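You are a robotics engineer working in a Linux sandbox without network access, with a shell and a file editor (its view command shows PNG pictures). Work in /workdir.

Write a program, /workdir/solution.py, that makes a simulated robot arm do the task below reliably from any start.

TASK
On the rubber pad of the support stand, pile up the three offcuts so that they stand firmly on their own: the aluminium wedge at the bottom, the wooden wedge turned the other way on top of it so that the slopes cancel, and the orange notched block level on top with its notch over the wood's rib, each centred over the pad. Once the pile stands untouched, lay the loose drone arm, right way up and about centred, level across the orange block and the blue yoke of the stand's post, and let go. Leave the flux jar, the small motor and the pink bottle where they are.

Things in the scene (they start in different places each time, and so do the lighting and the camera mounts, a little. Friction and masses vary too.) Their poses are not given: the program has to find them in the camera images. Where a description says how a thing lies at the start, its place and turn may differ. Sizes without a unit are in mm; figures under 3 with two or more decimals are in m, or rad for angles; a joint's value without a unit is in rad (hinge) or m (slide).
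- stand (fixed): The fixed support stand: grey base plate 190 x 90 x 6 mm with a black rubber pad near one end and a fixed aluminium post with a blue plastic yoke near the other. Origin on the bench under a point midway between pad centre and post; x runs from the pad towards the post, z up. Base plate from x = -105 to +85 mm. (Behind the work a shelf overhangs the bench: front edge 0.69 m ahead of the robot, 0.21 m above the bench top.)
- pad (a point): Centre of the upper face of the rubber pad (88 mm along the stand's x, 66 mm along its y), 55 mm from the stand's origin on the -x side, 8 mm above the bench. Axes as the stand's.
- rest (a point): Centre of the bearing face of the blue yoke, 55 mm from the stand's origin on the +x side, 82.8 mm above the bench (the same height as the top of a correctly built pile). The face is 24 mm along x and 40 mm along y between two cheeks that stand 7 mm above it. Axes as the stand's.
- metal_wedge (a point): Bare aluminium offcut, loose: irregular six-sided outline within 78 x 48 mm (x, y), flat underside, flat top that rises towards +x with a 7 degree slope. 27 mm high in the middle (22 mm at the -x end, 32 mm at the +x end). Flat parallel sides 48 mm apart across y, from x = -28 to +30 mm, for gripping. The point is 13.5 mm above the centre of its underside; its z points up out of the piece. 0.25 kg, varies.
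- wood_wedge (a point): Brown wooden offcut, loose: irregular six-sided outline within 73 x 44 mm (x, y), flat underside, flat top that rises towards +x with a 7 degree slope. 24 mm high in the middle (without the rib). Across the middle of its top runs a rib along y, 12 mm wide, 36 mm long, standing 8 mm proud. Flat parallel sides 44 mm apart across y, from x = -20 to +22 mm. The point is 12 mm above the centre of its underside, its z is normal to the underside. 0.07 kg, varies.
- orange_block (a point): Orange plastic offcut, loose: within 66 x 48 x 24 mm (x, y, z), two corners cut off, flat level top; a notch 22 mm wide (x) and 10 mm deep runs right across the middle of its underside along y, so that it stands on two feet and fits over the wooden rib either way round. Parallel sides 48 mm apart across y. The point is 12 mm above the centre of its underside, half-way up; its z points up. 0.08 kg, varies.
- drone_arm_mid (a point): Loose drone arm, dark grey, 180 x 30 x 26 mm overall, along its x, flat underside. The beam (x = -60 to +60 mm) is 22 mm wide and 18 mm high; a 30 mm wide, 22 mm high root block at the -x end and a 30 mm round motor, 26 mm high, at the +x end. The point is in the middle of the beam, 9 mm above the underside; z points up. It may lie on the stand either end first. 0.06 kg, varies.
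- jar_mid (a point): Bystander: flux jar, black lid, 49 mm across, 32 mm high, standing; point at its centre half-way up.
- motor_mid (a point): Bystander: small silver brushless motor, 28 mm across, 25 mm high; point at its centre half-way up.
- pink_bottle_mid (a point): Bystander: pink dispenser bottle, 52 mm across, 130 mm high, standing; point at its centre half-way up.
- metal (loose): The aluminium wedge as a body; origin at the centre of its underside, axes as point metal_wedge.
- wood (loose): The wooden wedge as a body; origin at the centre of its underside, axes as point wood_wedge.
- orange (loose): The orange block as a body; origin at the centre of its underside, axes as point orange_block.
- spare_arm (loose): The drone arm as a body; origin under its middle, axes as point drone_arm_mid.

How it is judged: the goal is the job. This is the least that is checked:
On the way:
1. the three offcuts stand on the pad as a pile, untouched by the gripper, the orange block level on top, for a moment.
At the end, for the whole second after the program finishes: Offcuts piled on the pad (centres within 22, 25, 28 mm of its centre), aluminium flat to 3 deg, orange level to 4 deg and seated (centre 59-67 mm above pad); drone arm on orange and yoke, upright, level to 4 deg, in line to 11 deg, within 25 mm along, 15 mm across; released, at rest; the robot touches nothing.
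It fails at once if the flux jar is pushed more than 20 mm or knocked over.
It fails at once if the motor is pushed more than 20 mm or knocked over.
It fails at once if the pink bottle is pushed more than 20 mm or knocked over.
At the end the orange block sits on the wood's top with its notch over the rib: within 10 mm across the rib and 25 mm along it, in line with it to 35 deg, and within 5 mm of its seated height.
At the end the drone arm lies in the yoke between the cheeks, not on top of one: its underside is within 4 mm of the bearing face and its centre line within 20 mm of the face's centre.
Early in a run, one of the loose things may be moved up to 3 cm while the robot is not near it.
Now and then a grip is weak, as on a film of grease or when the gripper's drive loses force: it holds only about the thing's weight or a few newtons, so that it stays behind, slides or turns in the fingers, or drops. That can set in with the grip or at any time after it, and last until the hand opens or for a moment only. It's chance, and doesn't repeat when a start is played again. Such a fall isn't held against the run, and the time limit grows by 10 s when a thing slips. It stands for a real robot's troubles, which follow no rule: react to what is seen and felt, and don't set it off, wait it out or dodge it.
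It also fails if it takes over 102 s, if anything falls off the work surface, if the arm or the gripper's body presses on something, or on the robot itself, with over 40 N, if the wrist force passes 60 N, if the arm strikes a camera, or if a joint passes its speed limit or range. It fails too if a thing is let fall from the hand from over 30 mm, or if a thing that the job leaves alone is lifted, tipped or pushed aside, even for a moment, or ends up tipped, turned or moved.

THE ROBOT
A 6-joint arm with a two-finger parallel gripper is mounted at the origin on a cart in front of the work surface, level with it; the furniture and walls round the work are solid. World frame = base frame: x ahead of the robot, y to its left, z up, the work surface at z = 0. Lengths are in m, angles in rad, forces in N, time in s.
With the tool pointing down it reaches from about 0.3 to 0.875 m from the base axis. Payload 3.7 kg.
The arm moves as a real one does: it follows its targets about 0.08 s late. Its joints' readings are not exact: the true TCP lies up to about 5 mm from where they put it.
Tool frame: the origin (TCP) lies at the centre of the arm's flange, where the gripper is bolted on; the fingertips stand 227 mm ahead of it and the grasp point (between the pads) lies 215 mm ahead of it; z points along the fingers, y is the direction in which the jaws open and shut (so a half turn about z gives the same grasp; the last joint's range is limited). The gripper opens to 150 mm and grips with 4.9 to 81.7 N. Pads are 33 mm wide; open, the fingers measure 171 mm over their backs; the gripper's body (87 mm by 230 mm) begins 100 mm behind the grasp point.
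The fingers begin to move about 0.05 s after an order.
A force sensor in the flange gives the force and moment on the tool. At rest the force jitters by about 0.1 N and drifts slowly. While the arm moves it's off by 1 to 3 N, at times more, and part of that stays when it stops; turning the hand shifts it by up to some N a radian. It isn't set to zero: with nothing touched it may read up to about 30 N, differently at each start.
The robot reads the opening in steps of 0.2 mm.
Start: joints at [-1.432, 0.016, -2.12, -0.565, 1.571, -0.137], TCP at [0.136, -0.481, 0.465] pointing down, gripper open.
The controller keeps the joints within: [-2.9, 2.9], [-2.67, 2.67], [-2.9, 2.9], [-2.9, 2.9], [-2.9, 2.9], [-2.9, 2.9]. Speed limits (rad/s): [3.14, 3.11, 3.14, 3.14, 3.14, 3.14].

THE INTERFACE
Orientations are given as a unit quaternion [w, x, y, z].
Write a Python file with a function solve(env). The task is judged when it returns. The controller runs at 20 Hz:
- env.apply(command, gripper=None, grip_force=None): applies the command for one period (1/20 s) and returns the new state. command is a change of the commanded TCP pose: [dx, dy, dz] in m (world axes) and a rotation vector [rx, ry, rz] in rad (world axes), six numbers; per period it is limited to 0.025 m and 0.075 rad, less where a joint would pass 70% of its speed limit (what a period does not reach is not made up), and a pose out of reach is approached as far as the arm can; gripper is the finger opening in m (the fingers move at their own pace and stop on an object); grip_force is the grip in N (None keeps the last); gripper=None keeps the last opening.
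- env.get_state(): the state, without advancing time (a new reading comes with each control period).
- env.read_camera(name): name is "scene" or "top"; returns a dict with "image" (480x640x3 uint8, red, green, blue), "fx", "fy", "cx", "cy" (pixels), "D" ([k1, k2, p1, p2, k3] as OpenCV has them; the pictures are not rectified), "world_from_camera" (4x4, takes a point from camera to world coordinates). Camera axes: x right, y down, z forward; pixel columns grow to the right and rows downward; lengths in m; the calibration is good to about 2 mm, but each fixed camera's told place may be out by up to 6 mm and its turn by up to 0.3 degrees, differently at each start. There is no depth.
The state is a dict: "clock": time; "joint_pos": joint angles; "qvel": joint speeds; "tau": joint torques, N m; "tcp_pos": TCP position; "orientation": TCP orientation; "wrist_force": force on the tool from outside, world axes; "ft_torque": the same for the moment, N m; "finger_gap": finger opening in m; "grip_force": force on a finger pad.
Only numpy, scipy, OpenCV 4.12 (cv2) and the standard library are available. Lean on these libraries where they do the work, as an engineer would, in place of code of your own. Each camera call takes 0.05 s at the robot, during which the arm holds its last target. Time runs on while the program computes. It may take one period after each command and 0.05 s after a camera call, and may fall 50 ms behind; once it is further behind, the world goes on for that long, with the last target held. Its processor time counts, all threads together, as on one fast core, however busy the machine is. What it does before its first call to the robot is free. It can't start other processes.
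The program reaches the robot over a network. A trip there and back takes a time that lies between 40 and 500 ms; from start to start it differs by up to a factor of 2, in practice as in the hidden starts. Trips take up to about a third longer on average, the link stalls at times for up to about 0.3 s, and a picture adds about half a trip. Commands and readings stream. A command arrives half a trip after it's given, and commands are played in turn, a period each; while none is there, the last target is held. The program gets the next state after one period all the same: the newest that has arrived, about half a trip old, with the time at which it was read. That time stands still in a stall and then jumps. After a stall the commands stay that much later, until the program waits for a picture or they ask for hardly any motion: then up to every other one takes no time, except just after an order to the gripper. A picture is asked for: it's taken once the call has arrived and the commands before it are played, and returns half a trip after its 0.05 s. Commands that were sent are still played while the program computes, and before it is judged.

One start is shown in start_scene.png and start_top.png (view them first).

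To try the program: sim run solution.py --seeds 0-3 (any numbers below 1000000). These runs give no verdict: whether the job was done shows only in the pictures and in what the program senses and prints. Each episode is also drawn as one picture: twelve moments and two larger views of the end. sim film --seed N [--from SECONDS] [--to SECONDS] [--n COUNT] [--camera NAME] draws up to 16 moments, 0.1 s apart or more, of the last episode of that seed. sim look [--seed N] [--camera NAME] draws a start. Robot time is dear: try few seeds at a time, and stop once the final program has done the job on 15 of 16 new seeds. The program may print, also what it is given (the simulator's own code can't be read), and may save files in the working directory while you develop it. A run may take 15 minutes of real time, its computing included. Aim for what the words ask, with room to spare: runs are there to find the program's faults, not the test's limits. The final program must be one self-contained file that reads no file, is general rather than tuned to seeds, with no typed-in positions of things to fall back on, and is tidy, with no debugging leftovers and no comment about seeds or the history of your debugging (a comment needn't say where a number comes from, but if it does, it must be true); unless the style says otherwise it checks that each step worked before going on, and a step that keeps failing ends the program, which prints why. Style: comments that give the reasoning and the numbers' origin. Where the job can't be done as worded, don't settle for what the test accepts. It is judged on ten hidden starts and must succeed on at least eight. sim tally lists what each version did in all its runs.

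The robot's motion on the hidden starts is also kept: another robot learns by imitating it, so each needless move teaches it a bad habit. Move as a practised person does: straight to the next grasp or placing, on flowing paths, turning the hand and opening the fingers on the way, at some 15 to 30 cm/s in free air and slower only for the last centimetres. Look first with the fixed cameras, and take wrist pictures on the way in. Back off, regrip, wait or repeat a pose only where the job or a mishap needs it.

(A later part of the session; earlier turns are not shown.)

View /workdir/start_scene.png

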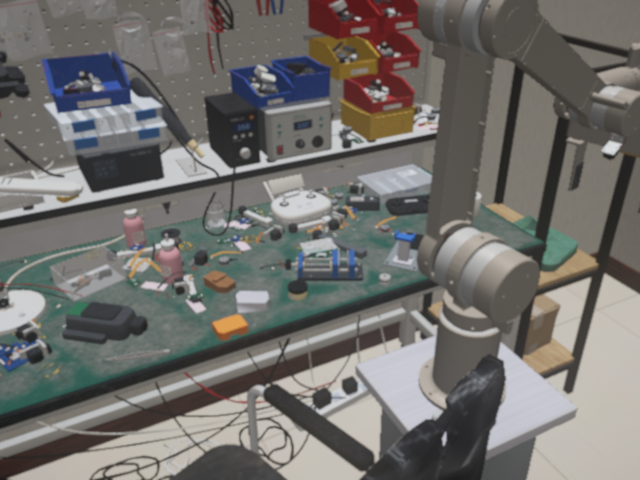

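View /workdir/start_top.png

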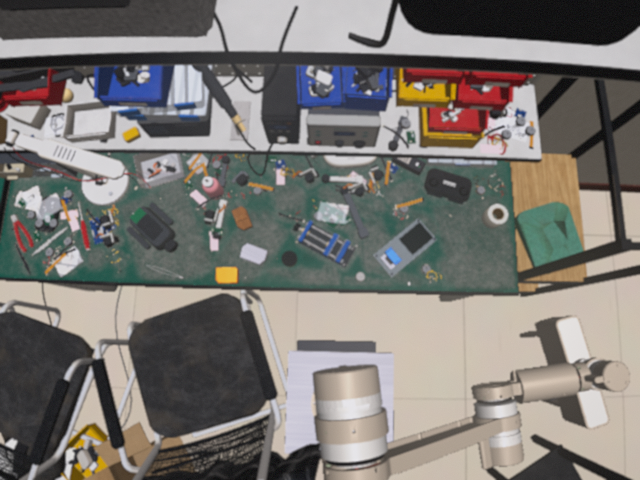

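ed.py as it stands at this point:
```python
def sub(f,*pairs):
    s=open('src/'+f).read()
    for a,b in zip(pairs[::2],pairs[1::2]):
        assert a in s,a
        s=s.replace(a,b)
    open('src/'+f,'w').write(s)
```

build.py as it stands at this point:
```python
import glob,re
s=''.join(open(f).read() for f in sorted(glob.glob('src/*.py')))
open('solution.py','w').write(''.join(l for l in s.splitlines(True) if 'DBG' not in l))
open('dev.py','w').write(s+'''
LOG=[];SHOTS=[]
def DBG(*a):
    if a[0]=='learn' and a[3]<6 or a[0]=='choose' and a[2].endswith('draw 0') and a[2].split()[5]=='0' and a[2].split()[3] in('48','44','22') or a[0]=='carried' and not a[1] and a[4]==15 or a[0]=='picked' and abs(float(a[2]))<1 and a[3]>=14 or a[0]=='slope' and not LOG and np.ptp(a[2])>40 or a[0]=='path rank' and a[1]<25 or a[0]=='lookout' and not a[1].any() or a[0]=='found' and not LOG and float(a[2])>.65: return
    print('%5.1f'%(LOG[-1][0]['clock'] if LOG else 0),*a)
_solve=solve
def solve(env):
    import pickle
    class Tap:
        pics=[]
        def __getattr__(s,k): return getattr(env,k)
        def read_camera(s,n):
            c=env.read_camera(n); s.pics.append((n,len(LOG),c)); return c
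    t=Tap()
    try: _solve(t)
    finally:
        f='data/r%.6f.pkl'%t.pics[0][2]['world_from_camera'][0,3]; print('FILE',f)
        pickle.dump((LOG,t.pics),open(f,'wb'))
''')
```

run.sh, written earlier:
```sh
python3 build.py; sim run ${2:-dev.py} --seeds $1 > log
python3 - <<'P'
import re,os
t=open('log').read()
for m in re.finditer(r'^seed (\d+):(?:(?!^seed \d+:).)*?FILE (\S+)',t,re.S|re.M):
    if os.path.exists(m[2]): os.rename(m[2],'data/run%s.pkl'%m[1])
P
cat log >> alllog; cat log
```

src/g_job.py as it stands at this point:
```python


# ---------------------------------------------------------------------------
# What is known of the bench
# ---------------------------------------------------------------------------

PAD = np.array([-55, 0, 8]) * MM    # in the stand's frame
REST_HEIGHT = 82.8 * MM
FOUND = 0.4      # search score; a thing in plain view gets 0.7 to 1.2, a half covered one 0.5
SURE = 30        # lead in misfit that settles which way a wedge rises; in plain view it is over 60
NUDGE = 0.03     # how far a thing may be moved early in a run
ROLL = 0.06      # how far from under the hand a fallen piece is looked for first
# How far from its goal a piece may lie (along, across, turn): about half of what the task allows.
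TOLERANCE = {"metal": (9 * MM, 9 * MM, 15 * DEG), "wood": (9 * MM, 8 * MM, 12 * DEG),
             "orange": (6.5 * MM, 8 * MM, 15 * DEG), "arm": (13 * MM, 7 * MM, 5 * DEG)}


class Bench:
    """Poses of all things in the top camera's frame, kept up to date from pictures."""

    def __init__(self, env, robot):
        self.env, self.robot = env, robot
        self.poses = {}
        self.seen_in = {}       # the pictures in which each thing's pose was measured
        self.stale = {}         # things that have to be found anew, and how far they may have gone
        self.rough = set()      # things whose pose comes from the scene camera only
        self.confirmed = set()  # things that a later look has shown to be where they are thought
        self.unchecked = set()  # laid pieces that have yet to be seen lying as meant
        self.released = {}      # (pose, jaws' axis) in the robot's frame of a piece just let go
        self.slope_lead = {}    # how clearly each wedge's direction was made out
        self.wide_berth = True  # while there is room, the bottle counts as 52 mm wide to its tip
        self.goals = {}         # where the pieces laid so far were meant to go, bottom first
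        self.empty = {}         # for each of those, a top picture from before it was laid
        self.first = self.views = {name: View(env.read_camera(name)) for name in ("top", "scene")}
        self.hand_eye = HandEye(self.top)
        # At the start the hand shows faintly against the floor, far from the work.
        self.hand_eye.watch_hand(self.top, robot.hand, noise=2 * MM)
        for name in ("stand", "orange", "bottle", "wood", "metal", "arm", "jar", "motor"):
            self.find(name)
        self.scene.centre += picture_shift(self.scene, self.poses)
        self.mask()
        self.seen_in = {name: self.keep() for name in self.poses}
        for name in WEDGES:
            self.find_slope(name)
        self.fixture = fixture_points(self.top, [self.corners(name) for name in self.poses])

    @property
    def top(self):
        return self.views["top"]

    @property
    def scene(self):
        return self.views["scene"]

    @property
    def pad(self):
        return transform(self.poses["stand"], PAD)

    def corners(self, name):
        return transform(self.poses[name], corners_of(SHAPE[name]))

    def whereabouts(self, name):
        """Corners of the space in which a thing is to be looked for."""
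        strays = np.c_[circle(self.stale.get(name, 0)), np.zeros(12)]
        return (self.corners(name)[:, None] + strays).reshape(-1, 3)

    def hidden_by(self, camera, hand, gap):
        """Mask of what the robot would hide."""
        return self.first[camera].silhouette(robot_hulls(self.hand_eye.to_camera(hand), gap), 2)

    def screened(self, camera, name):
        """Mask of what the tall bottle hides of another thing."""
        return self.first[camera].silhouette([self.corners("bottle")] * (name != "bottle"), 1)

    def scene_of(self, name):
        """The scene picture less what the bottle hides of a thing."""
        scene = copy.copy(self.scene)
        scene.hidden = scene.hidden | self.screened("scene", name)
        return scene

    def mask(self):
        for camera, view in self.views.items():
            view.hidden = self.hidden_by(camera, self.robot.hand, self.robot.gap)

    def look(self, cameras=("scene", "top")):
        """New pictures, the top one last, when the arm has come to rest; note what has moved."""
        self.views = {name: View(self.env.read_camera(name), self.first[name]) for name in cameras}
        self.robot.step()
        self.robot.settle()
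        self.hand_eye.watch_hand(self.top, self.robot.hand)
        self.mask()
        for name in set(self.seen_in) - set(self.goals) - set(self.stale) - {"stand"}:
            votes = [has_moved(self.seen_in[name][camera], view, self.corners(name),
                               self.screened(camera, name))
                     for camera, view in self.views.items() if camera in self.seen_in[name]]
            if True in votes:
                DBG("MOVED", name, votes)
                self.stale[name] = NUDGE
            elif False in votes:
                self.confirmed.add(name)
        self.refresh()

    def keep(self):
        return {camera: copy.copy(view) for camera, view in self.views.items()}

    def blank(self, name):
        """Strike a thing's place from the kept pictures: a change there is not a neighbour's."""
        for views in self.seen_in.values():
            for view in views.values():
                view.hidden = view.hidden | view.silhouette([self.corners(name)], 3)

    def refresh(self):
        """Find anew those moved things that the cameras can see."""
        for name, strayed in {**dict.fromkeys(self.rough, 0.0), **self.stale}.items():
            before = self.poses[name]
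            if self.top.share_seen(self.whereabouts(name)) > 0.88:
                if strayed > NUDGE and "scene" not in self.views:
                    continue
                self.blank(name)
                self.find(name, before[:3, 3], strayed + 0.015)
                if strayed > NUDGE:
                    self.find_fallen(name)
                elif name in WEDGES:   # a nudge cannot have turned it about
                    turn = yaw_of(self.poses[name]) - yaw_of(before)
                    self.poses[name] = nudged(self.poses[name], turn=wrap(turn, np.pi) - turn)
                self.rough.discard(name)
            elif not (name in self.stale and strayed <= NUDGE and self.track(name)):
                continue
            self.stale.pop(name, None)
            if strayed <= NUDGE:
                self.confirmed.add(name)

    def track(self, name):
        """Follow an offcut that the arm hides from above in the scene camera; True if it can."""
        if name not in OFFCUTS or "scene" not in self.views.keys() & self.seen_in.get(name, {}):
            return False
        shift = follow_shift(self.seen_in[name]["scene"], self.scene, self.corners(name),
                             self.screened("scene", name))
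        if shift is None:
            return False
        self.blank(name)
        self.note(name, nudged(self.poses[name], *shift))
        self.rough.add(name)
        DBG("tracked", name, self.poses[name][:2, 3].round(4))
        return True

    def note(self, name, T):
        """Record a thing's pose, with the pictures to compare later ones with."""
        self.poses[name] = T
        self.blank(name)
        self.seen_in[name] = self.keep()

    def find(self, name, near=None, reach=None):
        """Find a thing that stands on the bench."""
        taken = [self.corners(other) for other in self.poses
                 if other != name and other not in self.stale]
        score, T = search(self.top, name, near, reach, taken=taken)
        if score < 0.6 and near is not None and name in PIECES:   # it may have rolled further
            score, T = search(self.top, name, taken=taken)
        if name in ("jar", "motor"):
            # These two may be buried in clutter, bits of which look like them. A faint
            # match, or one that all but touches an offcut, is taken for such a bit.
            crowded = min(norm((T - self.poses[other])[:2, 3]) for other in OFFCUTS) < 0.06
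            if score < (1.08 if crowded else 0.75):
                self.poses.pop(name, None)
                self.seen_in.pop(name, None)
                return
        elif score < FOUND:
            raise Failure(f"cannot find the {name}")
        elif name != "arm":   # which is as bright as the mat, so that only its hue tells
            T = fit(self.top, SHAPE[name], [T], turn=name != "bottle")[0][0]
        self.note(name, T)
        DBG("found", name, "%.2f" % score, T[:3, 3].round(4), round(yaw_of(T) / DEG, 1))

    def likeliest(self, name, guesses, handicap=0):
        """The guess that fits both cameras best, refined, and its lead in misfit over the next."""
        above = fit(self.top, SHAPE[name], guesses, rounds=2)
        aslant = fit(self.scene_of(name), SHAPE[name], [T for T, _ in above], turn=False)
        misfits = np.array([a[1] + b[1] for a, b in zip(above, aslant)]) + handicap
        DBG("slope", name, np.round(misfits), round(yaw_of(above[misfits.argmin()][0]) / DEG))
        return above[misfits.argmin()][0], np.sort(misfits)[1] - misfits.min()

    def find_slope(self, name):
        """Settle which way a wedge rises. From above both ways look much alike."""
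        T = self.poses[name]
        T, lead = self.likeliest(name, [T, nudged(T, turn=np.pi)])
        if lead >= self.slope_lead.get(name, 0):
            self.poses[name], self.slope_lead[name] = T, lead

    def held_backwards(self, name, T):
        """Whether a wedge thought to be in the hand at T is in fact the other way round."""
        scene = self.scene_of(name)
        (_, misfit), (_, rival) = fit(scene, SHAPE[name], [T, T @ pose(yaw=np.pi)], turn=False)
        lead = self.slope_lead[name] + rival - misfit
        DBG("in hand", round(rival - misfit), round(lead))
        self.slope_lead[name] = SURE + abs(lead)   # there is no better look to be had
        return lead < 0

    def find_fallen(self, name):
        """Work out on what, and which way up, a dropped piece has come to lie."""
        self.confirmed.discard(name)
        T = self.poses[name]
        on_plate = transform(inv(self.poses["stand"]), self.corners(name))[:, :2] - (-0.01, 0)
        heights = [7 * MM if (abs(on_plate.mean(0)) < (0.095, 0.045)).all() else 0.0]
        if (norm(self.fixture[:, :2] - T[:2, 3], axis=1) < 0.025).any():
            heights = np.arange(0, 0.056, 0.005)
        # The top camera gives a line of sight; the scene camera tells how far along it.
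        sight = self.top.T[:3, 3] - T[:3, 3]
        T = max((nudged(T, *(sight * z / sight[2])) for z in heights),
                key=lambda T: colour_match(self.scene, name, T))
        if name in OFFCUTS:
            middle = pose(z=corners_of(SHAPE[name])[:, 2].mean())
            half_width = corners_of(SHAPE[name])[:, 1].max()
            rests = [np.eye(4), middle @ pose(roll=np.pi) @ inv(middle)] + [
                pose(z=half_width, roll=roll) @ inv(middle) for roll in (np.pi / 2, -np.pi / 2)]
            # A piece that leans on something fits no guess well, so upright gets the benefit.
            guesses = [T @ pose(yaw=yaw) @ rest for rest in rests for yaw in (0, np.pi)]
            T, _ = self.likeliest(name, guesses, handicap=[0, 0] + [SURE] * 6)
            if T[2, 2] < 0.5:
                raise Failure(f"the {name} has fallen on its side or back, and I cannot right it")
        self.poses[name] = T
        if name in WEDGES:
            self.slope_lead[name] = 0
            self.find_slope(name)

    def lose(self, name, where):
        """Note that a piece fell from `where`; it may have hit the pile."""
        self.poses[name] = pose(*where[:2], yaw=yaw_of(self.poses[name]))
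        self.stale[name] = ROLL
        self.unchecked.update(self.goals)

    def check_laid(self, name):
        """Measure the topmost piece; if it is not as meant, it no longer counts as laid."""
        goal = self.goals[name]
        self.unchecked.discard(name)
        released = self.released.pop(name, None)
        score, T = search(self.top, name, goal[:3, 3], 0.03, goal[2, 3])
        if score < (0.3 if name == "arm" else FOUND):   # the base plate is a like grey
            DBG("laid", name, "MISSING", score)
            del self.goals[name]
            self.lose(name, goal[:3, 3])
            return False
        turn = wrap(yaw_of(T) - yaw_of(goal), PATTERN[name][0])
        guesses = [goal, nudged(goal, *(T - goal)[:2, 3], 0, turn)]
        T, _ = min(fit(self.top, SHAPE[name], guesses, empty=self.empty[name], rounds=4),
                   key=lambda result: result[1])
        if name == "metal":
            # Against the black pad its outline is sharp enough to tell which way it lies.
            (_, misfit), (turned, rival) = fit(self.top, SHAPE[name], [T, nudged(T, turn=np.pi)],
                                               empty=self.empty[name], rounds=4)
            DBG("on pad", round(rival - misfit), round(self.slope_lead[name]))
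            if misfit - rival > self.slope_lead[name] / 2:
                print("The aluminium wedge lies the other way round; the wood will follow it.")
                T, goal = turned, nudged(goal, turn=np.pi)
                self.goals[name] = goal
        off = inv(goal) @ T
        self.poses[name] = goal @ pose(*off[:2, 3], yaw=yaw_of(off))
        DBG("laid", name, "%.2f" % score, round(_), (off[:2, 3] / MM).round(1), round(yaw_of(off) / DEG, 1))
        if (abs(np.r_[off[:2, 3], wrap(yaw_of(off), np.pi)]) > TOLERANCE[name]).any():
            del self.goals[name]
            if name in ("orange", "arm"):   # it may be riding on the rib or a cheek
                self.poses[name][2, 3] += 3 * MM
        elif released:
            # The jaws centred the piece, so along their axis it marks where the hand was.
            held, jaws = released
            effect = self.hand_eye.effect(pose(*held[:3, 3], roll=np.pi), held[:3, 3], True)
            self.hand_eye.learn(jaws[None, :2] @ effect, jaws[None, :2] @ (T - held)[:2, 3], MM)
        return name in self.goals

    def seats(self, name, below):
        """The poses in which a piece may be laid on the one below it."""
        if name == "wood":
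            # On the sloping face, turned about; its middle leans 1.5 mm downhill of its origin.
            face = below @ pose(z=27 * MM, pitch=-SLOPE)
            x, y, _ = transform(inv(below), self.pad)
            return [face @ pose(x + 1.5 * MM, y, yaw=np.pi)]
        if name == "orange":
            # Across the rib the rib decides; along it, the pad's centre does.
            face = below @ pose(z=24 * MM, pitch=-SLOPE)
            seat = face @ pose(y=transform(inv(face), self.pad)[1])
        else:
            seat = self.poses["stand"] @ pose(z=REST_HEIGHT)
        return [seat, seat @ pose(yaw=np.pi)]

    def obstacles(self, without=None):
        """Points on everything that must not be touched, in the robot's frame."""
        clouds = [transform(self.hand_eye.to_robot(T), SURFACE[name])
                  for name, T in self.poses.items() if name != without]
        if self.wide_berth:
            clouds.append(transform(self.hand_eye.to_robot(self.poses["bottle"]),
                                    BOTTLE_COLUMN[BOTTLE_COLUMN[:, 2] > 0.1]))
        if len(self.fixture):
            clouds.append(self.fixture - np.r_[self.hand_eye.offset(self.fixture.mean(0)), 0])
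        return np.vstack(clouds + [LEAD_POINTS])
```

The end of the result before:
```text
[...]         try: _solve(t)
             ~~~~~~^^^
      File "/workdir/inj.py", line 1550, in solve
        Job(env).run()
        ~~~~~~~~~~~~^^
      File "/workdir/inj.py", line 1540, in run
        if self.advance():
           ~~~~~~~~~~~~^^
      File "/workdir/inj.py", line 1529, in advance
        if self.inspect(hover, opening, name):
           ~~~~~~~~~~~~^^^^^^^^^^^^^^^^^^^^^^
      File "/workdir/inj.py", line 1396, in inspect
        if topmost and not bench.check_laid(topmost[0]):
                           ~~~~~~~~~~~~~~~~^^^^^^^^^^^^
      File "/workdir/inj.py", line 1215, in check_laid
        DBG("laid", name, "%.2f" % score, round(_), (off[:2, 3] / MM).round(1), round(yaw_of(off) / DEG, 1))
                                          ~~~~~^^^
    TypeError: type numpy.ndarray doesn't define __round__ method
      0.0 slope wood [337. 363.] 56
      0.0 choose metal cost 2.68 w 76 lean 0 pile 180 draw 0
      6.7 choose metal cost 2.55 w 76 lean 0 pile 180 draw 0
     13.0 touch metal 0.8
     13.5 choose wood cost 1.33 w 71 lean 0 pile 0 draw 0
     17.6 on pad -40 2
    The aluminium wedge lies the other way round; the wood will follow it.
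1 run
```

```bash
cd /workdir; export OMP_NUM_THREADS=1 OPENBLAS_NUM_THREADS=1; python3 - <<'E'
from ed import sub
sub('g_job.py','round(_), ','','''            if misfit - rival > self.slope_lead[name] / 2:''','''            lead = self.slope_lead[name]
            if misfit - rival > (0 if lead < SURE else lead / 2):''','''                self.goals[name] = goal
''','''                self.goals[name], self.slope_lead[name] = goal, SURE
''')
E
python3 build.py; sed -n '/^_fs=/,$p' inj.py > tail.txt; cat dev.py tail.txt > inj.py; bash run.sh 29 | grep -v drawn;  bash run.sh 6 inj.py | grep -v drawn; wc -l src/*
```

```bash
cd /workdir; sed -n '/^# What is known of the bench/,/^# The job/p' solution.py
```

```bash
cd /workdir; sed -n '/^# Moving and feeling/,/^# What is known/p;/^# The job/,$p' solution.py
```

```text
seed 29: ran (46.68 s, 2.92 s of it while the program computed)
  peaks : {'wrist_N': 15.05, 'joint_speed': 0.58}
      0.0 slope metal [450. 448.] -18
      0.0 choose metal cost 4.64 w 76 lean 0 pile 0 draw 13
      0.0 path rank 38 lack 0.014
      7.2 MOVED wood [True, True]
      7.2 follow 9.3 3
      7.2 tracked wood [0.4141 0.1907]
      7.2 slope metal [119. 109.] 165
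      7.2 choose metal cost 3.74 w 76 lean 0 pile 0 draw 26
      7.2 path rank 38 lack 0.013
     14.3 touch metal 2.0
     14.7 found wood 1.16 [0.413  0.1907 0.    ] 16.6
     18.1 on pad -38 11
    The aluminium wedge lies the other way round; the wood will follow it.
     18.1 laid metal 1.01 [ 0.2 -1.2] 1.2
     18.1 choose wood cost 2.08 w 71 lean 0 pile 1 draw 0
     24.9 touch wood 0.6
     25.3 choose orange cost 1.95 w 66 lean 12 pile 1 draw 13
     28.5 laid wood 0.97 [-1.3  2.9] 1.6
     28.5 choose orange cost 1.78 w 66 lean 12 pile 3 draw 13
     34.3 touch orange 1.1
     37.3 laid orange 0.98 [0.4 1.2] -0.1
     40.5 carried None [ 0.481 -0.282  0.114] gap -0.1 10
     43.2 touch arm None
     43.5 lookout [ 0.   -0.12  0.  ]
     45.1 laid arm 0.66 [ 3.4 -1.6] -0.4
    Done: the pile stands and the drone arm lies across it and the yoke.
1 run
seed 6: ran (54.74 s, 2.84 s of it while the program computed)
  peaks : {'wrist_N': 16.1, 'joint_speed': 0.53}
      0.0 slope wood [337. 363.] 56
      0.0 choose metal cost 2.68 w 76 lean 0 pile 180 draw 0
      6.9 choose metal cost 2.56 w 76 lean 0 pile 180 draw 0
     13.2 touch metal 0.8
     13.7 choose wood cost 1.33 w 71 lean 0 pile 0 draw 0
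     17.7 on pad -42 2
    The aluminium wedge lies the other way round; the wood will follow it.
     17.7 laid metal 0.99 [-1.6  2.6] 0.4
     17.7 choose wood cost 3.18 w 71 lean 22 pile -180 draw 0
     21.4 in hand -52 -50
    At 24.3 s the wood turned out to rise the other way.
     24.3 choose wood cost 4.27 w 44 lean 38 pile -180 draw 0
     24.3 lookout [-0.05 -0.04  0.05]
     27.3 found wood 0.76 [0.54   0.4369 0.    ] 58.5
     27.3 choose wood cost 2.92 w 44 lean 38 pile -180 draw 0
     33.8 touch wood 0.7
     37.2 laid wood 1.05 [ 0.9 -1.3] 0.3
     42.9 touch orange 0.4
     43.4 lookout [0.   0.04 0.05]
     45.5 laid orange 0.98 [ 1.3 -1.1] -0.2
     50.6 touch arm 0.8
     51.3 lookout [ 0.   -0.12  0.  ]
     53.2 laid arm 0.63 [ 2.8 -1. ] -1.1
    Done: the pile stands and the drone arm lies across it and the yoke.
1 run
   93 src/a_geo.py
   28 src/b_shape.py
  338 src/c_vis.py
  148 src/d_kin.py
  224 src/e_plan.py
  126 src/f_rob.py
  295 src/g_job.py
  302 src/h_job.py
 1554 total
```

```text
# What is known of the bench
# ---------------------------------------------------------------------------

PAD = np.array([-55, 0, 8]) * MM    # in the stand's frame
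REST_HEIGHT = 82.8 * MM
FOUND = 0.4      # search score; a thing in plain view gets 0.7 to 1.2, a half covered one 0.5
SURE = 30        # lead in misfit that settles which way a wedge rises; in plain view it is over 60
NUDGE = 0.03     # how far a thing may be moved early in a run
ROLL = 0.06      # how far from under the hand a fallen piece is looked for first
# How far from its goal a piece may lie (along, across, turn): about half of what the task allows.
TOLERANCE = {"metal": (9 * MM, 9 * MM, 15 * DEG), "wood": (9 * MM, 8 * MM, 12 * DEG),
             "orange": (6.5 * MM, 8 * MM, 15 * DEG), "arm": (13 * MM, 7 * MM, 5 * DEG)}


class Bench:
    """Poses of all things in the top camera's frame, kept up to date from pictures."""

    def __init__(self, env, robot):
        self.env, self.robot = env, robot
        self.poses = {}
        self.seen_in = {}       # the pictures in which each thing's pose was measured
        self.stale = {}         # things that have to be found anew, and how far they may have gone
        self.rough = set()      # things whose pose comes from the scene camera only
        self.confirmed = set()  # things that a later look has shown to be where they are thought
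        self.unchecked = set()  # laid pieces that have yet to be seen lying as meant
        self.released = {}      # (pose, jaws' axis) in the robot's frame of a piece just let go
        self.slope_lead = {}    # how clearly each wedge's direction was made out
        self.wide_berth = True  # while there is room, the bottle counts as 52 mm wide to its tip
        self.goals = {}         # where the pieces laid so far were meant to go, bottom first
        self.empty = {}         # for each of those, a top picture from before it was laid
        self.first = self.views = {name: View(env.read_camera(name)) for name in ("top", "scene")}
        self.hand_eye = HandEye(self.top)
        # At the start the hand shows faintly against the floor, far from the work.
        self.hand_eye.watch_hand(self.top, robot.hand, noise=2 * MM)
        for name in ("stand", "orange", "bottle", "wood", "metal", "arm", "jar", "motor"):
            self.find(name)
        self.scene.centre += picture_shift(self.scene, self.poses)
        self.mask()
        self.seen_in = {name: self.keep() for name in self.poses}
        for name in WEDGES:
            self.find_slope(name)
        self.fixture = fixture_points(self.top, [self.corners(name) for name in self.poses])

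    @property
    def top(self):
        return self.views["top"]

    @property
    def scene(self):
        return self.views["scene"]

    @property
    def pad(self):
        return transform(self.poses["stand"], PAD)

    def corners(self, name):
        return transform(self.poses[name], corners_of(SHAPE[name]))

    def whereabouts(self, name):
        """Corners of the space in which a thing is to be looked for."""
        strays = np.c_[circle(self.stale.get(name, 0)), np.zeros(12)]
        return (self.corners(name)[:, None] + strays).reshape(-1, 3)

    def hidden_by(self, camera, hand, gap):
        """Mask of what the robot would hide."""
        return self.first[camera].silhouette(robot_hulls(self.hand_eye.to_camera(hand), gap), 2)

    def screened(self, camera, name):
        """Mask of what the tall bottle hides of another thing."""
        return self.first[camera].silhouette([self.corners("bottle")] * (name != "bottle"), 1)

    def scene_of(self, name):
        """The scene picture less what the bottle hides of a thing."""
        scene = copy.copy(self.scene)
        scene.hidden = scene.hidden | self.screened("scene", name)
        return scene

    def mask(self):
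        for camera, view in self.views.items():
            view.hidden = self.hidden_by(camera, self.robot.hand, self.robot.gap)

    def look(self, cameras=("scene", "top")):
        """New pictures, the top one last, when the arm has come to rest; note what has moved."""
        self.views = {name: View(self.env.read_camera(name), self.first[name]) for name in cameras}
        self.robot.step()
        self.robot.settle()
        self.hand_eye.watch_hand(self.top, self.robot.hand)
        self.mask()
        for name in set(self.seen_in) - set(self.goals) - set(self.stale) - {"stand"}:
            votes = [has_moved(self.seen_in[name][camera], view, self.corners(name),
                               self.screened(camera, name))
                     for camera, view in self.views.items() if camera in self.seen_in[name]]
            if True in votes:
                self.stale[name] = NUDGE
            elif False in votes:
                self.confirmed.add(name)
        self.refresh()

    def keep(self):
        return {camera: copy.copy(view) for camera, view in self.views.items()}

    def blank(self, name):
        """Strike a thing's place from the kept pictures: a change there is not a neighbour's."""
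        for views in self.seen_in.values():
            for view in views.values():
                view.hidden = view.hidden | view.silhouette([self.corners(name)], 3)

    def refresh(self):
        """Find anew those moved things that the cameras can see."""
        for name, strayed in {**dict.fromkeys(self.rough, 0.0), **self.stale}.items():
            before = self.poses[name]
            if self.top.share_seen(self.whereabouts(name)) > 0.88:
                if strayed > NUDGE and "scene" not in self.views:
                    continue
                self.blank(name)
                self.find(name, before[:3, 3], strayed + 0.015)
                if strayed > NUDGE:
                    self.find_fallen(name)
                elif name in WEDGES:   # a nudge cannot have turned it about
                    turn = yaw_of(self.poses[name]) - yaw_of(before)
                    self.poses[name] = nudged(self.poses[name], turn=wrap(turn, np.pi) - turn)
                self.rough.discard(name)
            elif not (name in self.stale and strayed <= NUDGE and self.track(name)):
                continue
            self.stale.pop(name, None)
            if strayed <= NUDGE:
                self.confirmed.add(name)

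    def track(self, name):
        """Follow an offcut that the arm hides from above in the scene camera; True if it can."""
        if name not in OFFCUTS or "scene" not in self.views.keys() & self.seen_in.get(name, {}):
            return False
        shift = follow_shift(self.seen_in[name]["scene"], self.scene, self.corners(name),
                             self.screened("scene", name))
        if shift is None:
            return False
        self.blank(name)
        self.note(name, nudged(self.poses[name], *shift))
        self.rough.add(name)
        return True

    def note(self, name, T):
        """Record a thing's pose, with the pictures to compare later ones with."""
        self.poses[name] = T
        self.blank(name)
        self.seen_in[name] = self.keep()

    def find(self, name, near=None, reach=None):
        """Find a thing that stands on the bench."""
        taken = [self.corners(other) for other in self.poses
                 if other != name and other not in self.stale]
        score, T = search(self.top, name, near, reach, taken=taken)
        if score < 0.6 and near is not None and name in PIECES:   # it may have rolled further
            score, T = search(self.top, name, taken=taken)
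        if name in ("jar", "motor"):
            # These two may be buried in clutter, bits of which look like them. A faint
            # match, or one that all but touches an offcut, is taken for such a bit.
            crowded = min(norm((T - self.poses[other])[:2, 3]) for other in OFFCUTS) < 0.06
            if score < (1.08 if crowded else 0.75):
                self.poses.pop(name, None)
                self.seen_in.pop(name, None)
                return
        elif score < FOUND:
            raise Failure(f"cannot find the {name}")
        elif name != "arm":   # which is as bright as the mat, so that only its hue tells
            T = fit(self.top, SHAPE[name], [T], turn=name != "bottle")[0][0]
        self.note(name, T)

    def likeliest(self, name, guesses, handicap=0):
        """The guess that fits both cameras best, refined, and its lead in misfit over the next."""
        above = fit(self.top, SHAPE[name], guesses, rounds=2)
        aslant = fit(self.scene_of(name), SHAPE[name], [T for T, _ in above], turn=False)
        misfits = np.array([a[1] + b[1] for a, b in zip(above, aslant)]) + handicap
        return above[misfits.argmin()][0], np.sort(misfits)[1] - misfits.min()

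    def find_slope(self, name):
        """Settle which way a wedge rises. From above both ways look much alike."""
        T = self.poses[name]
        T, lead = self.likeliest(name, [T, nudged(T, turn=np.pi)])
        if lead >= self.slope_lead.get(name, 0):
            self.poses[name], self.slope_lead[name] = T, lead

    def held_backwards(self, name, T):
        """Whether a wedge thought to be in the hand at T is in fact the other way round."""
        scene = self.scene_of(name)
        (_, misfit), (_, rival) = fit(scene, SHAPE[name], [T, T @ pose(yaw=np.pi)], turn=False)
        lead = self.slope_lead[name] + rival - misfit
        self.slope_lead[name] = SURE + abs(lead)   # there is no better look to be had
        return lead < 0

    def find_fallen(self, name):
        """Work out on what, and which way up, a dropped piece has come to lie."""
        self.confirmed.discard(name)
        T = self.poses[name]
        on_plate = transform(inv(self.poses["stand"]), self.corners(name))[:, :2] - (-0.01, 0)
        heights = [7 * MM if (abs(on_plate.mean(0)) < (0.095, 0.045)).all() else 0.0]
        if (norm(self.fixture[:, :2] - T[:2, 3], axis=1) < 0.025).any():
            heights = np.arange(0, 0.056, 0.005)
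        # The top camera gives a line of sight; the scene camera tells how far along it.
        sight = self.top.T[:3, 3] - T[:3, 3]
        T = max((nudged(T, *(sight * z / sight[2])) for z in heights),
                key=lambda T: colour_match(self.scene, name, T))
        if name in OFFCUTS:
            middle = pose(z=corners_of(SHAPE[name])[:, 2].mean())
            half_width = corners_of(SHAPE[name])[:, 1].max()
            rests = [np.eye(4), middle @ pose(roll=np.pi) @ inv(middle)] + [
                pose(z=half_width, roll=roll) @ inv(middle) for roll in (np.pi / 2, -np.pi / 2)]
            # A piece that leans on something fits no guess well, so upright gets the benefit.
            guesses = [T @ pose(yaw=yaw) @ rest for rest in rests for yaw in (0, np.pi)]
            T, _ = self.likeliest(name, guesses, handicap=[0, 0] + [SURE] * 6)
            if T[2, 2] < 0.5:
                raise Failure(f"the {name} has fallen on its side or back, and I cannot right it")
        self.poses[name] = T
        if name in WEDGES:
            self.slope_lead[name] = 0
            self.find_slope(name)

    def lose(self, name, where):
        """Note that a piece fell from `where`; it may have hit the pile."""
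        self.poses[name] = pose(*where[:2], yaw=yaw_of(self.poses[name]))
        self.stale[name] = ROLL
        self.unchecked.update(self.goals)

    def check_laid(self, name):
        """Measure the topmost piece; if it is not as meant, it no longer counts as laid."""
        goal = self.goals[name]
        self.unchecked.discard(name)
        released = self.released.pop(name, None)
        score, T = search(self.top, name, goal[:3, 3], 0.03, goal[2, 3])
        if score < (0.3 if name == "arm" else FOUND):   # the base plate is a like grey
            del self.goals[name]
            self.lose(name, goal[:3, 3])
            return False
        turn = wrap(yaw_of(T) - yaw_of(goal), PATTERN[name][0])
        guesses = [goal, nudged(goal, *(T - goal)[:2, 3], 0, turn)]
        T, _ = min(fit(self.top, SHAPE[name], guesses, empty=self.empty[name], rounds=4),
                   key=lambda result: result[1])
        if name == "metal":
            # Against the black pad its outline is sharp enough to tell which way it lies.
            (_, misfit), (turned, rival) = fit(self.top, SHAPE[name], [T, nudged(T, turn=np.pi)],
                                               empty=self.empty[name], rounds=4)
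            lead = self.slope_lead[name]
            if misfit - rival > (0 if lead < SURE else lead / 2):
                print("The aluminium wedge lies the other way round; the wood will follow it.")
                T, goal = turned, nudged(goal, turn=np.pi)
                self.goals[name], self.slope_lead[name] = goal, SURE
        off = inv(goal) @ T
        self.poses[name] = goal @ pose(*off[:2, 3], yaw=yaw_of(off))
        if (abs(np.r_[off[:2, 3], wrap(yaw_of(off), np.pi)]) > TOLERANCE[name]).any():
            del self.goals[name]
            if name in ("orange", "arm"):   # it may be riding on the rib or a cheek
                self.poses[name][2, 3] += 3 * MM
        elif released:
            # The jaws centred the piece, so along their axis it marks where the hand was.
            held, jaws = released
            effect = self.hand_eye.effect(pose(*held[:3, 3], roll=np.pi), held[:3, 3], True)
            self.hand_eye.learn(jaws[None, :2] @ effect, jaws[None, :2] @ (T - held)[:2, 3], MM)
        return name in self.goals

    def seats(self, name, below):
        """The poses in which a piece may be laid on the one below it."""
        if name == "wood":
            # On the sloping face, turned about; its middle leans 1.5 mm downhill of its origin.
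            face = below @ pose(z=27 * MM, pitch=-SLOPE)
            x, y, _ = transform(inv(below), self.pad)
            return [face @ pose(x + 1.5 * MM, y, yaw=np.pi)]
        if name == "orange":
            # Across the rib the rib decides; along it, the pad's centre does.
            face = below @ pose(z=24 * MM, pitch=-SLOPE)
            seat = face @ pose(y=transform(inv(face), self.pad)[1])
        else:
            seat = self.poses["stand"] @ pose(z=REST_HEIGHT)
        return [seat, seat @ pose(yaw=np.pi)]

    def obstacles(self, without=None):
        """Points on everything that must not be touched, in the robot's frame."""
        clouds = [transform(self.hand_eye.to_robot(T), SURFACE[name])
                  for name, T in self.poses.items() if name != without]
        if self.wide_berth:
            clouds.append(transform(self.hand_eye.to_robot(self.poses["bottle"]),
                                    BOTTLE_COLUMN[BOTTLE_COLUMN[:, 2] > 0.1]))
        if len(self.fixture):
            clouds.append(self.fixture - np.r_[self.hand_eye.offset(self.fixture.mean(0)), 0])
        return np.vstack(clouds + [LEAD_POINTS])


# ---------------------------------------------------------------------------
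# The job
```

```text
# Moving and feeling
# ---------------------------------------------------------------------------

# The arm is stiff (about 11 N/mm) and a touch is acted on some 0.3 s late. So the grip is
# light enough for a piece to give way in the fingers, and the last millimetres are slow.
GRIP = 15.0            # N, six times the heaviest piece's weight
TOUCH = 4.0            # N; above the force sensor's error in slow motion
BUMP = 12.0            # N; above its error in fast motion, plus a piece's weight
CREEP = 0.010          # m/s
FINGER_SPEED = 0.13    # m/s at which the opening changes, from readings


class Robot:
    """The arm and gripper, in terms of hand poses in the robot's own frame."""

    def __init__(self, env):
        self.env = env
        self.state = env.get_state()
        self.target = self.hand
        self.last_held = None   # where the hand was when the fingers last pressed on something

    @property
    def hand(self):
        T = pose(*self.state["tcp_pos"])
        T[:3, :3] = Rotation.from_quat(self.state["orientation"], scalar_first=True).as_matrix()
        return T @ pose(z=GRASP_DEPTH)

    @property
    def gap(self):
        return self.state["finger_gap"]

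    @property
    def force(self):
        return np.array(self.state["wrist_force"])

    def step(self, target=None, gripper=None):
        """One control period towards a nearby pose, or holding still."""
        target = self.target if target is None else target
        turn = Rotation.from_matrix(target[:3, :3] @ self.target[:3, :3].T).as_rotvec()
        command = np.r_[flange_of(target) - flange_of(self.target), turn]
        self.state = self.env.apply(command, gripper=gripper, grip_force=GRIP)
        self.target = target
        if self.state["grip_force"] > 0.3 and self.gap > 10 * MM:
            self.last_held = self.hand[:3, 3]

    def wait(self, done, seconds):
        for _ in range(int(seconds / PERIOD)):
            if done():
                return True
            self.step()
        return done()

    def settle(self):
        """Wait until the readings show the arm at its target; failing that, take their word."""
        if not self.wait(lambda: abs(self.hand - self.target).max() < 2 * MM
                         and norm((self.hand - self.target)[:3, 3]) < 0.7 * MM, 1.2):
            self.target = self.hand

    def follow(self, poses, opening=None, clear_after=0.0, width=None):
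        """Run through poses. Returns "dropped" or "bumped" if it had to stop short, else None.

        The fingers go to `opening` once `clear_after` from the start; `width` is that of a
        held piece.
        """
        start = self.target[:3, 3]
        forces = [self.force]
        for i, target in enumerate(poses):
            order = None
            if opening and (norm(target[:3, 3] - start) >= clear_after or i > len(poses) / 2):
                order, opening = opening, None
            self.step(target, order)
            forces.append(self.force)
            if norm(forces[-1] - forces[max(-len(forces), -10)]) > BUMP:
                self.glide(self.hand @ pose(z=-0.012), 0.45)
                return "bumped"
            if width and self.gap < width - 5 * MM:
                for ahead in poses[i + 1:i + 3]:   # ease off along the path
                    self.glide(ahead, 0.12)
                return "dropped"
        return None

    def glide(self, goal, speed):
        """A short straight move."""
        a, b = hand_coordinates(np.array([self.target, goal]))
        seconds = max(norm((b - a)[:3]) / speed, norm((b - a)[3:]) / TURN_SPEED)
        for target in hand_poses(np.linspace(a, b, int(seconds / PERIOD) + 2)[1:]):
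            self.step(target)

    def close(self):
        """Shut the fingers; False if they neither meet nor press with their proper force."""
        gaps = [self.gap]
        self.step(gripper=0.0)

        def stopped():
            gaps.append(self.gap)
            pressing = self.state["grip_force"] > 0.7 * GRIP and abs(gaps[-1] - gaps[-2]) < 0.3 * MM
            return pressing or self.gap < 3 * MM

        return self.wait(stopped, 1.5)

    def open(self, opening):
        self.step(gripper=opening)
        self.wait(lambda: abs(self.gap - opening) < 8 * MM, 2.0)

    def touch_down(self, expected, beyond=3.5 * MM):
        """Creep down until something bears the load; the hand's height there, or None."""
        lowest = expected - beyond
        free, clock, stale = [], None, 0
        for _ in range(int(((self.target[2, 3] - lowest + 1.5 * beyond) / CREEP + 0.7) / PERIOD)):
            free.append(self.force[2])
            if self.force[2] - np.percentile(free, 30) > TOUCH:
                height = self.hand[2, 3]
                self.step(nudged(self.target, dz=height - self.target[2, 3]))
                return height
            stale = stale + 1 if self.state["clock"] == clock else 0
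            clock = self.state["clock"]
            speed = CREEP if self.target[2, 3] > expected + MM else 0.4 * CREEP
            if stale >= 2:   # the link has stalled: do not press on unfelt
                speed = 0
            self.step(nudged(self.target, dz=-min(speed * PERIOD, self.target[2, 3] - lowest)))
        return None


# ---------------------------------------------------------------------------
# What is known of the bench
# The job
# ---------------------------------------------------------------------------

class Mishap(Exception):
    """A step went wrong in a way that a new look and another try may put right."""


# The pile is best in line with the pad, but may be turned to give the hand room.
PILE_TURNS = np.array([0, 15, -15, 30, -30, 45, -45]) * DEG
MOST_STEPS = 12   # five are needed; the time would not last for more than this


class Job:
    def __init__(self, env):
        self.robot = Robot(env)
        self.bench = Bench(env, self.robot)
        self.too_high = {}   # whether each piece was felt to land above its goal

    # -- Choosing ------------------------------------------------------------

    def grasp_costs(self, T, grasps, obstacles):
        """(cost of the lack of room, hand coordinates) for each grasp of a piece at T."""
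        hands = self.bench.hand_eye.to_robot(T) @ np.array([grasp.approach for grasp in grasps])
        # What the piece rests on is not in the way: the fingertips stay above its underside.
        obstacles = obstacles[transform(inv(T), obstacles)[:, 2] > 3 * MM]
        # The nearest points will do, tall ones counting as nearer because the body is wide.
        near = np.argsort(norm(obstacles[:, :2] - T[:2, 3], axis=1) - obstacles[:, 2])[:300]
        openings = np.array([grasp.opening for grasp in grasps])
        costs = 5 * ramp(-arm_posture(hands)[0][:, 2], ELBOW_FOLD - 0.07, ELBOW_FOLD)
        for opening in set(openings):
            same = np.flatnonzero(openings == opening)
            clear = room(hands[same], sweep_boxes(grasps[same[0]]), obstacles[near])
            costs[same] += tightness(clear.min(1))
        return costs, hand_coordinates(hands)

    def transfers(self, name, goals, now=None):
        """The most promising grasps, and their costs (goals, grasps) for taking and laying."""
        obstacles = self.bench.obstacles(without=name)
        draws = (0,) if name == "arm" else (0, 0.013, -0.013, 0.026, -0.026)
        grasps = [replace(grasp, draw=draw) for grasp in GRASPS[name] for draw in draws]
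        pick, here = self.grasp_costs(self.bench.poses[name], grasps, obstacles)
        pick += [grasp.cost + 40 * abs(grasp.draw) for grasp in grasps]
        if now is not None:
            # Once the hand is there, turning it to another grasp is a move of its own.
            arrived = norm(now[:2] - here[0, :2]) < 0.2
            pick += (0.6 if arrived else 0.2) * norm((here - now)[:, 3:] * (1, 3, 3), axis=1)
        keep = np.arange(0, len(grasps), len(draws)) + pick.reshape(-1, len(draws)).argmin(1)
        keep = keep[np.argsort(pick[keep])[:12]]
        laying = [replace(grasps[i], draw=0.0) for i in keep]
        costs = []
        for goal in goals:
            place, there = self.grasp_costs(goal, laying, obstacles)
            costs.append(pick[keep] + place + 0.2 * abs(there - here[keep])[:, 3])
        return [grasps[i] for i in keep], np.array(costs)

    def choose(self, name):
        """(grasp, goal, path with the piece) for the next piece."""
        bench = self.bench
        if name == "metal":
            # The way the first piece is laid binds the other two, so look ahead to them.
            turns = np.tile(PILE_TURNS, 2)
            yaws = yaw_of(bench.poses["stand"]) + turns + np.repeat([0, np.pi], len(PILE_TURNS))
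            goals = [pose(*bench.pad, yaw) for yaw in yaws]
            woods = [bench.seats("wood", T)[0] for T in goals]
            oranges = [bench.seats("orange", T)[0] for T in woods]
            wood = self.transfers("wood", woods)[1].min(1)
            orange = self.transfers("orange", oranges)[1].min(1)
            orange = np.minimum(orange, np.roll(orange, len(PILE_TURNS)))   # fits either way
            ahead = 2.5 * abs(turns) + np.minimum(wood, 10) + np.minimum(orange, 10)
        else:
            goals = bench.seats(name, bench.poses[PIECES[PIECES.index(name) - 1]])
            ahead = np.zeros(len(goals))
        grasps, costs = self.transfers(name, goals, hand_coordinates(self.robot.target[None])[0])
        costs += ahead[:, None]
        # The path ends above the 8 mm rib or the 7 mm cheeks, which may be met first.
        above = 11 * MM if name in ("orange", "arm") else 7 * MM
        for i in np.argsort(costs.min(0))[:np.isfinite(costs.min(0)).sum()]:
            grasp, goal = grasps[i], goals[costs[:, i].argmin()]
            start = bench.hand_eye.to_robot(bench.poses[name]) @ grasp.approach
            end = nudged(bench.hand_eye.to_robot(goal) @ grasp.hand, dz=above)
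            boxes = np.vstack([hand_boxes(grasp.width), held_box(name, grasp)])
            with suppress(NoWay):
                return grasp, goal, find_path(start, end, boxes, bench.obstacles(name), HOVER, 0.03)
        if bench.wide_berth:
            bench.wide_berth = False
            return self.choose(name)
        raise NoWay(f"no room for the hand to take the {name} to the stand")

    def lookout(self, hover, opening, measure):
        """`hover`, or a pose near it on the way, that leaves things in the top camera's view."""
        bench = self.bench
        obstacles = bench.obstacles()
        come_from = (self.robot.target - hover)[:3, 3]
        shifts = itertools.product((0, -0.05, -0.1), np.arange(-9, 10) * 0.04, (0, 0.05, 0.11))
        for shift in sorted(shifts, key=lambda s: norm(s) + 0.5 * norm(come_from - s)):
            hand = nudged(hover, *shift)
            if any(shift) and hand[2, 3] < 0.09:
                continue
            hidden = bench.hidden_by("top", hand, opening)
            if any(bench.top.share_seen(bench.whereabouts(name), hidden) < 0.93 for name in measure):
                continue
            if not any(shift) or room(hand[None], hand_boxes(opening), obstacles).min() > 0.03:
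                return hand
        raise Failure("no place for the arm from which the cameras see the work")

    # -- Doing ---------------------------------------------------------------

    def travel(self, goal, arrive, opening, end_speed=SPEED):
        """Move the empty hand, first drawing it back if it is down among things."""
        robot, bench = self.robot, self.bench
        obstacles = bench.obstacles()
        fingers = room(robot.target[None], hand_boxes(robot.gap), obstacles)[0, 3:5].min()
        leave = HOVER if fingers < 0.015 and end_speed == SPEED else 0.0
        # Until the second look, anything may be 3 cm from where it was seen.
        margin = 0.045 if bench.views is bench.first or "bottle" in bench.stale else 0.025
        path = find_path(robot.target, goal, hand_boxes(robot.gap), obstacles, leave, arrive,
                         margin, hand_boxes(opening))
        poses = timed(path, end_speed)
        if not leave and abs(opening - robot.gap) > FINGER_SPEED * PERIOD * len(poses) / 3:
            robot.open(opening)   # the way is too short to do it on
        if robot.follow(poses, opening, clear_after=1.2 * leave):
            raise Mishap("the hand ran into something")

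    def inspect(self, hover, opening, name=None):
        """Go to (or near) `hover`, and check the pile and the next piece's surroundings.

        Returns True if all that the next step depends on is known and in order.
        """
        bench = self.bench

        def neighbours():
            return [other for other in bench.poses if name and other not in ("stand", *bench.goals)
                    and norm((bench.poses[other] - bench.poses[name])[:2, 3])
                    < (0.20 if other == "bottle" else 0.13)]

        topmost = [other for other in list(bench.goals)[-1:] if other in bench.unchecked]
        measure = topmost + [other for other in neighbours() if other in bench.stale]
        self.travel(self.lookout(hover, opening, measure), 0.02 if name else 0.0, opening)
        bench.look()
        if topmost and not bench.check_laid(topmost[0]):
            raise Mishap(f"the {topmost[0]} does not lie where it should")
        if name in WEDGES and name not in bench.stale and bench.slope_lead[name] < SURE:
            bench.find_slope(name)   # what hid it at first may have gone by now
        return not any(other in bench.stale for other in neighbours())

    def pick(self, name, grasp, hand):
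        robot, bench = self.robot, self.bench
        bench.stale[name] = NUDGE   # until it is held, in case the fingers knock it
        if name in bench.confirmed:
            self.travel(hand, 0.8 * HOVER, grasp.opening, end_speed=0.02)
        else:   # its place is not quite sure: feel the way past its top
            clear = bench.corners(name)[:, 2].max() - bench.poses[name][2, 3] - TIP_HEIGHT + 4 * MM
            self.travel(nudged(hand, dz=clear), 0.01, grasp.opening, end_speed=0.02)
            if robot.touch_down(hand[2, 3] + 8 * MM, beyond=0.0) is not None:
                raise Mishap(f"a finger came down on the {name}")
            robot.glide(hand, 0.02)
        if not robot.close():
            print(f"The grip on the {name} is too weak: gripping again.")
            robot.open(grasp.release)
            robot.close()
        if abs(robot.gap - grasp.width) > 3 * MM:
            robot.open(max(grasp.release, robot.gap + 12 * MM))
            bench.stale[name] = ROLL
            raise Mishap(f"the fingers did not close squarely on the {name}")
        del bench.stale[name]
        bench.rough.discard(name)
        bench.seen_in.pop(name, None)
        bench.blank(name)

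    def check_held(self, name, grasp):
        robot, bench = self.robot, self.bench
        if robot.gap > grasp.width - 5 * MM:
            return
        robot.step(gripper=grasp.release)
        bench.lose(name, robot.last_held)
        raise Mishap(f"the {name} slipped from the fingers")

    def show(self, name, grasp, path):
        """Pause where the scene camera sees the held wedge's slope; returns the rest of the path."""
        robot, bench = self.robot, self.bench

        def seen(i):
            hand = hand_poses(path[[i]])[0]
            held = transform(bench.hand_eye.to_camera(hand) @ inv(grasp.hand), corners_of(SHAPE[name]))
            hidden = bench.hidden_by("scene", hand, grasp.width) | bench.screened("scene", name)
            return bench.first["scene"].share_seen(held, hidden)

        stop = max(range(len(path) * 3 // 10, len(path) * 7 // 10, len(path) // 20), key=seen)
        bumped = robot.follow(timed(path[:stop + 1], SPEED), width=grasp.width)
        self.check_held(name, grasp)
        if bumped:
            raise Failure(f"something unseen is in the way of the {name}")
        bench.look()
        if bench.held_backwards(name, bench.hand_eye.to_camera(robot.hand) @ inv(grasp.hand)):
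            # This grasp was chosen for the other way round: put it back and plan afresh.
            back = path[stop::-1]
            robot.follow(timed(back[back[:, 2] > path[0, 2] + 7 * MM], 0.02), width=grasp.width)
            self.check_held(name, grasp)
            robot.touch_down(path[0, 2])
            robot.open(grasp.release)
            bench.poses[name] = bench.hand_eye.to_camera(
                robot.target @ inv(grasp.hand) @ pose(yaw=np.pi))
            bench.stale[name] = 0.0
            raise Mishap(f"the {name} turned out to rise the other way")
        return path[stop:]

    def feel_for_seat(self, hand, height, across):
        """The piece has stopped high, as on the rib or a cheek: try a little to either side.

        If it is no lower there, it has most likely slid down in the fingers, and goes to the
        middle. Returns the hand's height at the last touch.
        """
        robot = self.robot
        for shift in (6 * MM, -6 * MM, 0.0):
            robot.glide(nudged(robot.target, dz=4 * MM), 0.03)
            robot.glide(nudged(hand, *(shift * across[:2]), robot.target[2, 3] - hand[2, 3]), 0.04)
            robot.settle()
            now = robot.touch_down(hand[2, 3])
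            if now is None or now < height - 4 * MM:
                break
        return now

    def lay(self, name, grasp, goal, path):
        """Carry the held piece to its goal, feel it down and let go."""
        robot, bench = self.robot, self.bench
        hand = bench.hand_eye.to_robot(goal) @ grasp.hand
        trouble = robot.follow(timed(path, 0.02), width=grasp.width)
        self.check_held(name, grasp)
        # A bump over the goal is only a piece that hangs low, arriving early.
        if trouble:
            robot.settle()
            if norm((robot.target - hand)[:2, 3]) > 4 * MM:
                print(f"The {name} bumped into something: carrying it higher.")
                boxes = np.vstack([hand_boxes(grasp.width), held_box(name, grasp)])
                path = find_path(robot.target, nudged(hand, dz=0.025), boxes, bench.obstacles(name),
                                 HOVER, HOVER, margin=0.05)
                if robot.follow(timed(path, 0.02), width=grasp.width) == "bumped":
                    raise Failure(f"something unseen is in the way of the {name}")
                self.check_held(name, grasp)
        height = robot.touch_down(hand[2, 3])
        self.check_held(name, grasp)
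        if name in ("orange", "arm") and height and height > hand[2, 3] + 5.5 * MM:
            height = self.feel_for_seat(hand, height, goal[:3, 0 if name == "orange" else 1])
        elif height and abs(height - hand[2, 3]) < 2 * MM:   # so it has not slid in the fingers
            bench.released[name] = (hand @ inv(grasp.hand), hand[:3, 1])
        self.too_high[name] = height is not None and height > hand[2, 3] + 2.5 * MM
        bench.poses[name], bench.goals[name], bench.empty[name] = goal, goal, bench.top
        bench.unchecked.add(name)
        bench.blank(name)
        robot.step(gripper=grasp.release)
        bench.look(["top"])   # while the fingers open: the hand's error here, and the whole bench
        robot.open(grasp.release)

    def advance(self):
        """Lay the next piece, or look at the finished work; True when all is done."""
        robot, bench = self.robot, self.bench
        if len(bench.goals) == len(PIECES):
            self.inspect(robot.target @ pose(z=-HOVER), GRASPS["arm"][0].opening)
            # One early landing is a slip in the fingers; two running mean a pile too tall.
            if self.too_high["orange"] and self.too_high["arm"]:
                raise Failure("the top two pieces both landed high, so the pile is likely not seated")
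            return True
        name = PIECES[len(bench.goals)]
        if bench.stale.get(name, 0) > NUDGE:   # lost: there is nothing to head for yet
            hover, opening = nudged(robot.target, dz=0.02), GRASPS[name][0].opening
        else:
            grasp, _, path = self.choose(name)
            hover, opening = hand_poses(path[:1])[0] @ pose(z=-HOVER), grasp.opening
        if self.inspect(hover, opening, name):
            grasp, goal, path = self.choose(name)
            self.pick(name, grasp, hand_poses(path[:1])[0])
            if name == "wood" and bench.slope_lead[name] < SURE:
                path = self.show(name, grasp, path)
            self.lay(name, grasp, goal, path)
        return False

    def run(self):
        for _ in range(MOST_STEPS):
            try:
                if self.advance():
                    return
            except Mishap as mishap:
                print(f"At {self.robot.state['clock']:.1f} s {mishap}.")
        raise Failure("too many steps went wrong")


def solve(env):
    cv2.setNumThreads(1)   # the time of all threads counts
    try:
        Job(env).run()
        print("Done: the pile stands and the drone arm lies across it and the yoke.")
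    except Failure as reason:
        print(f"Stopped: {reason}.")
```

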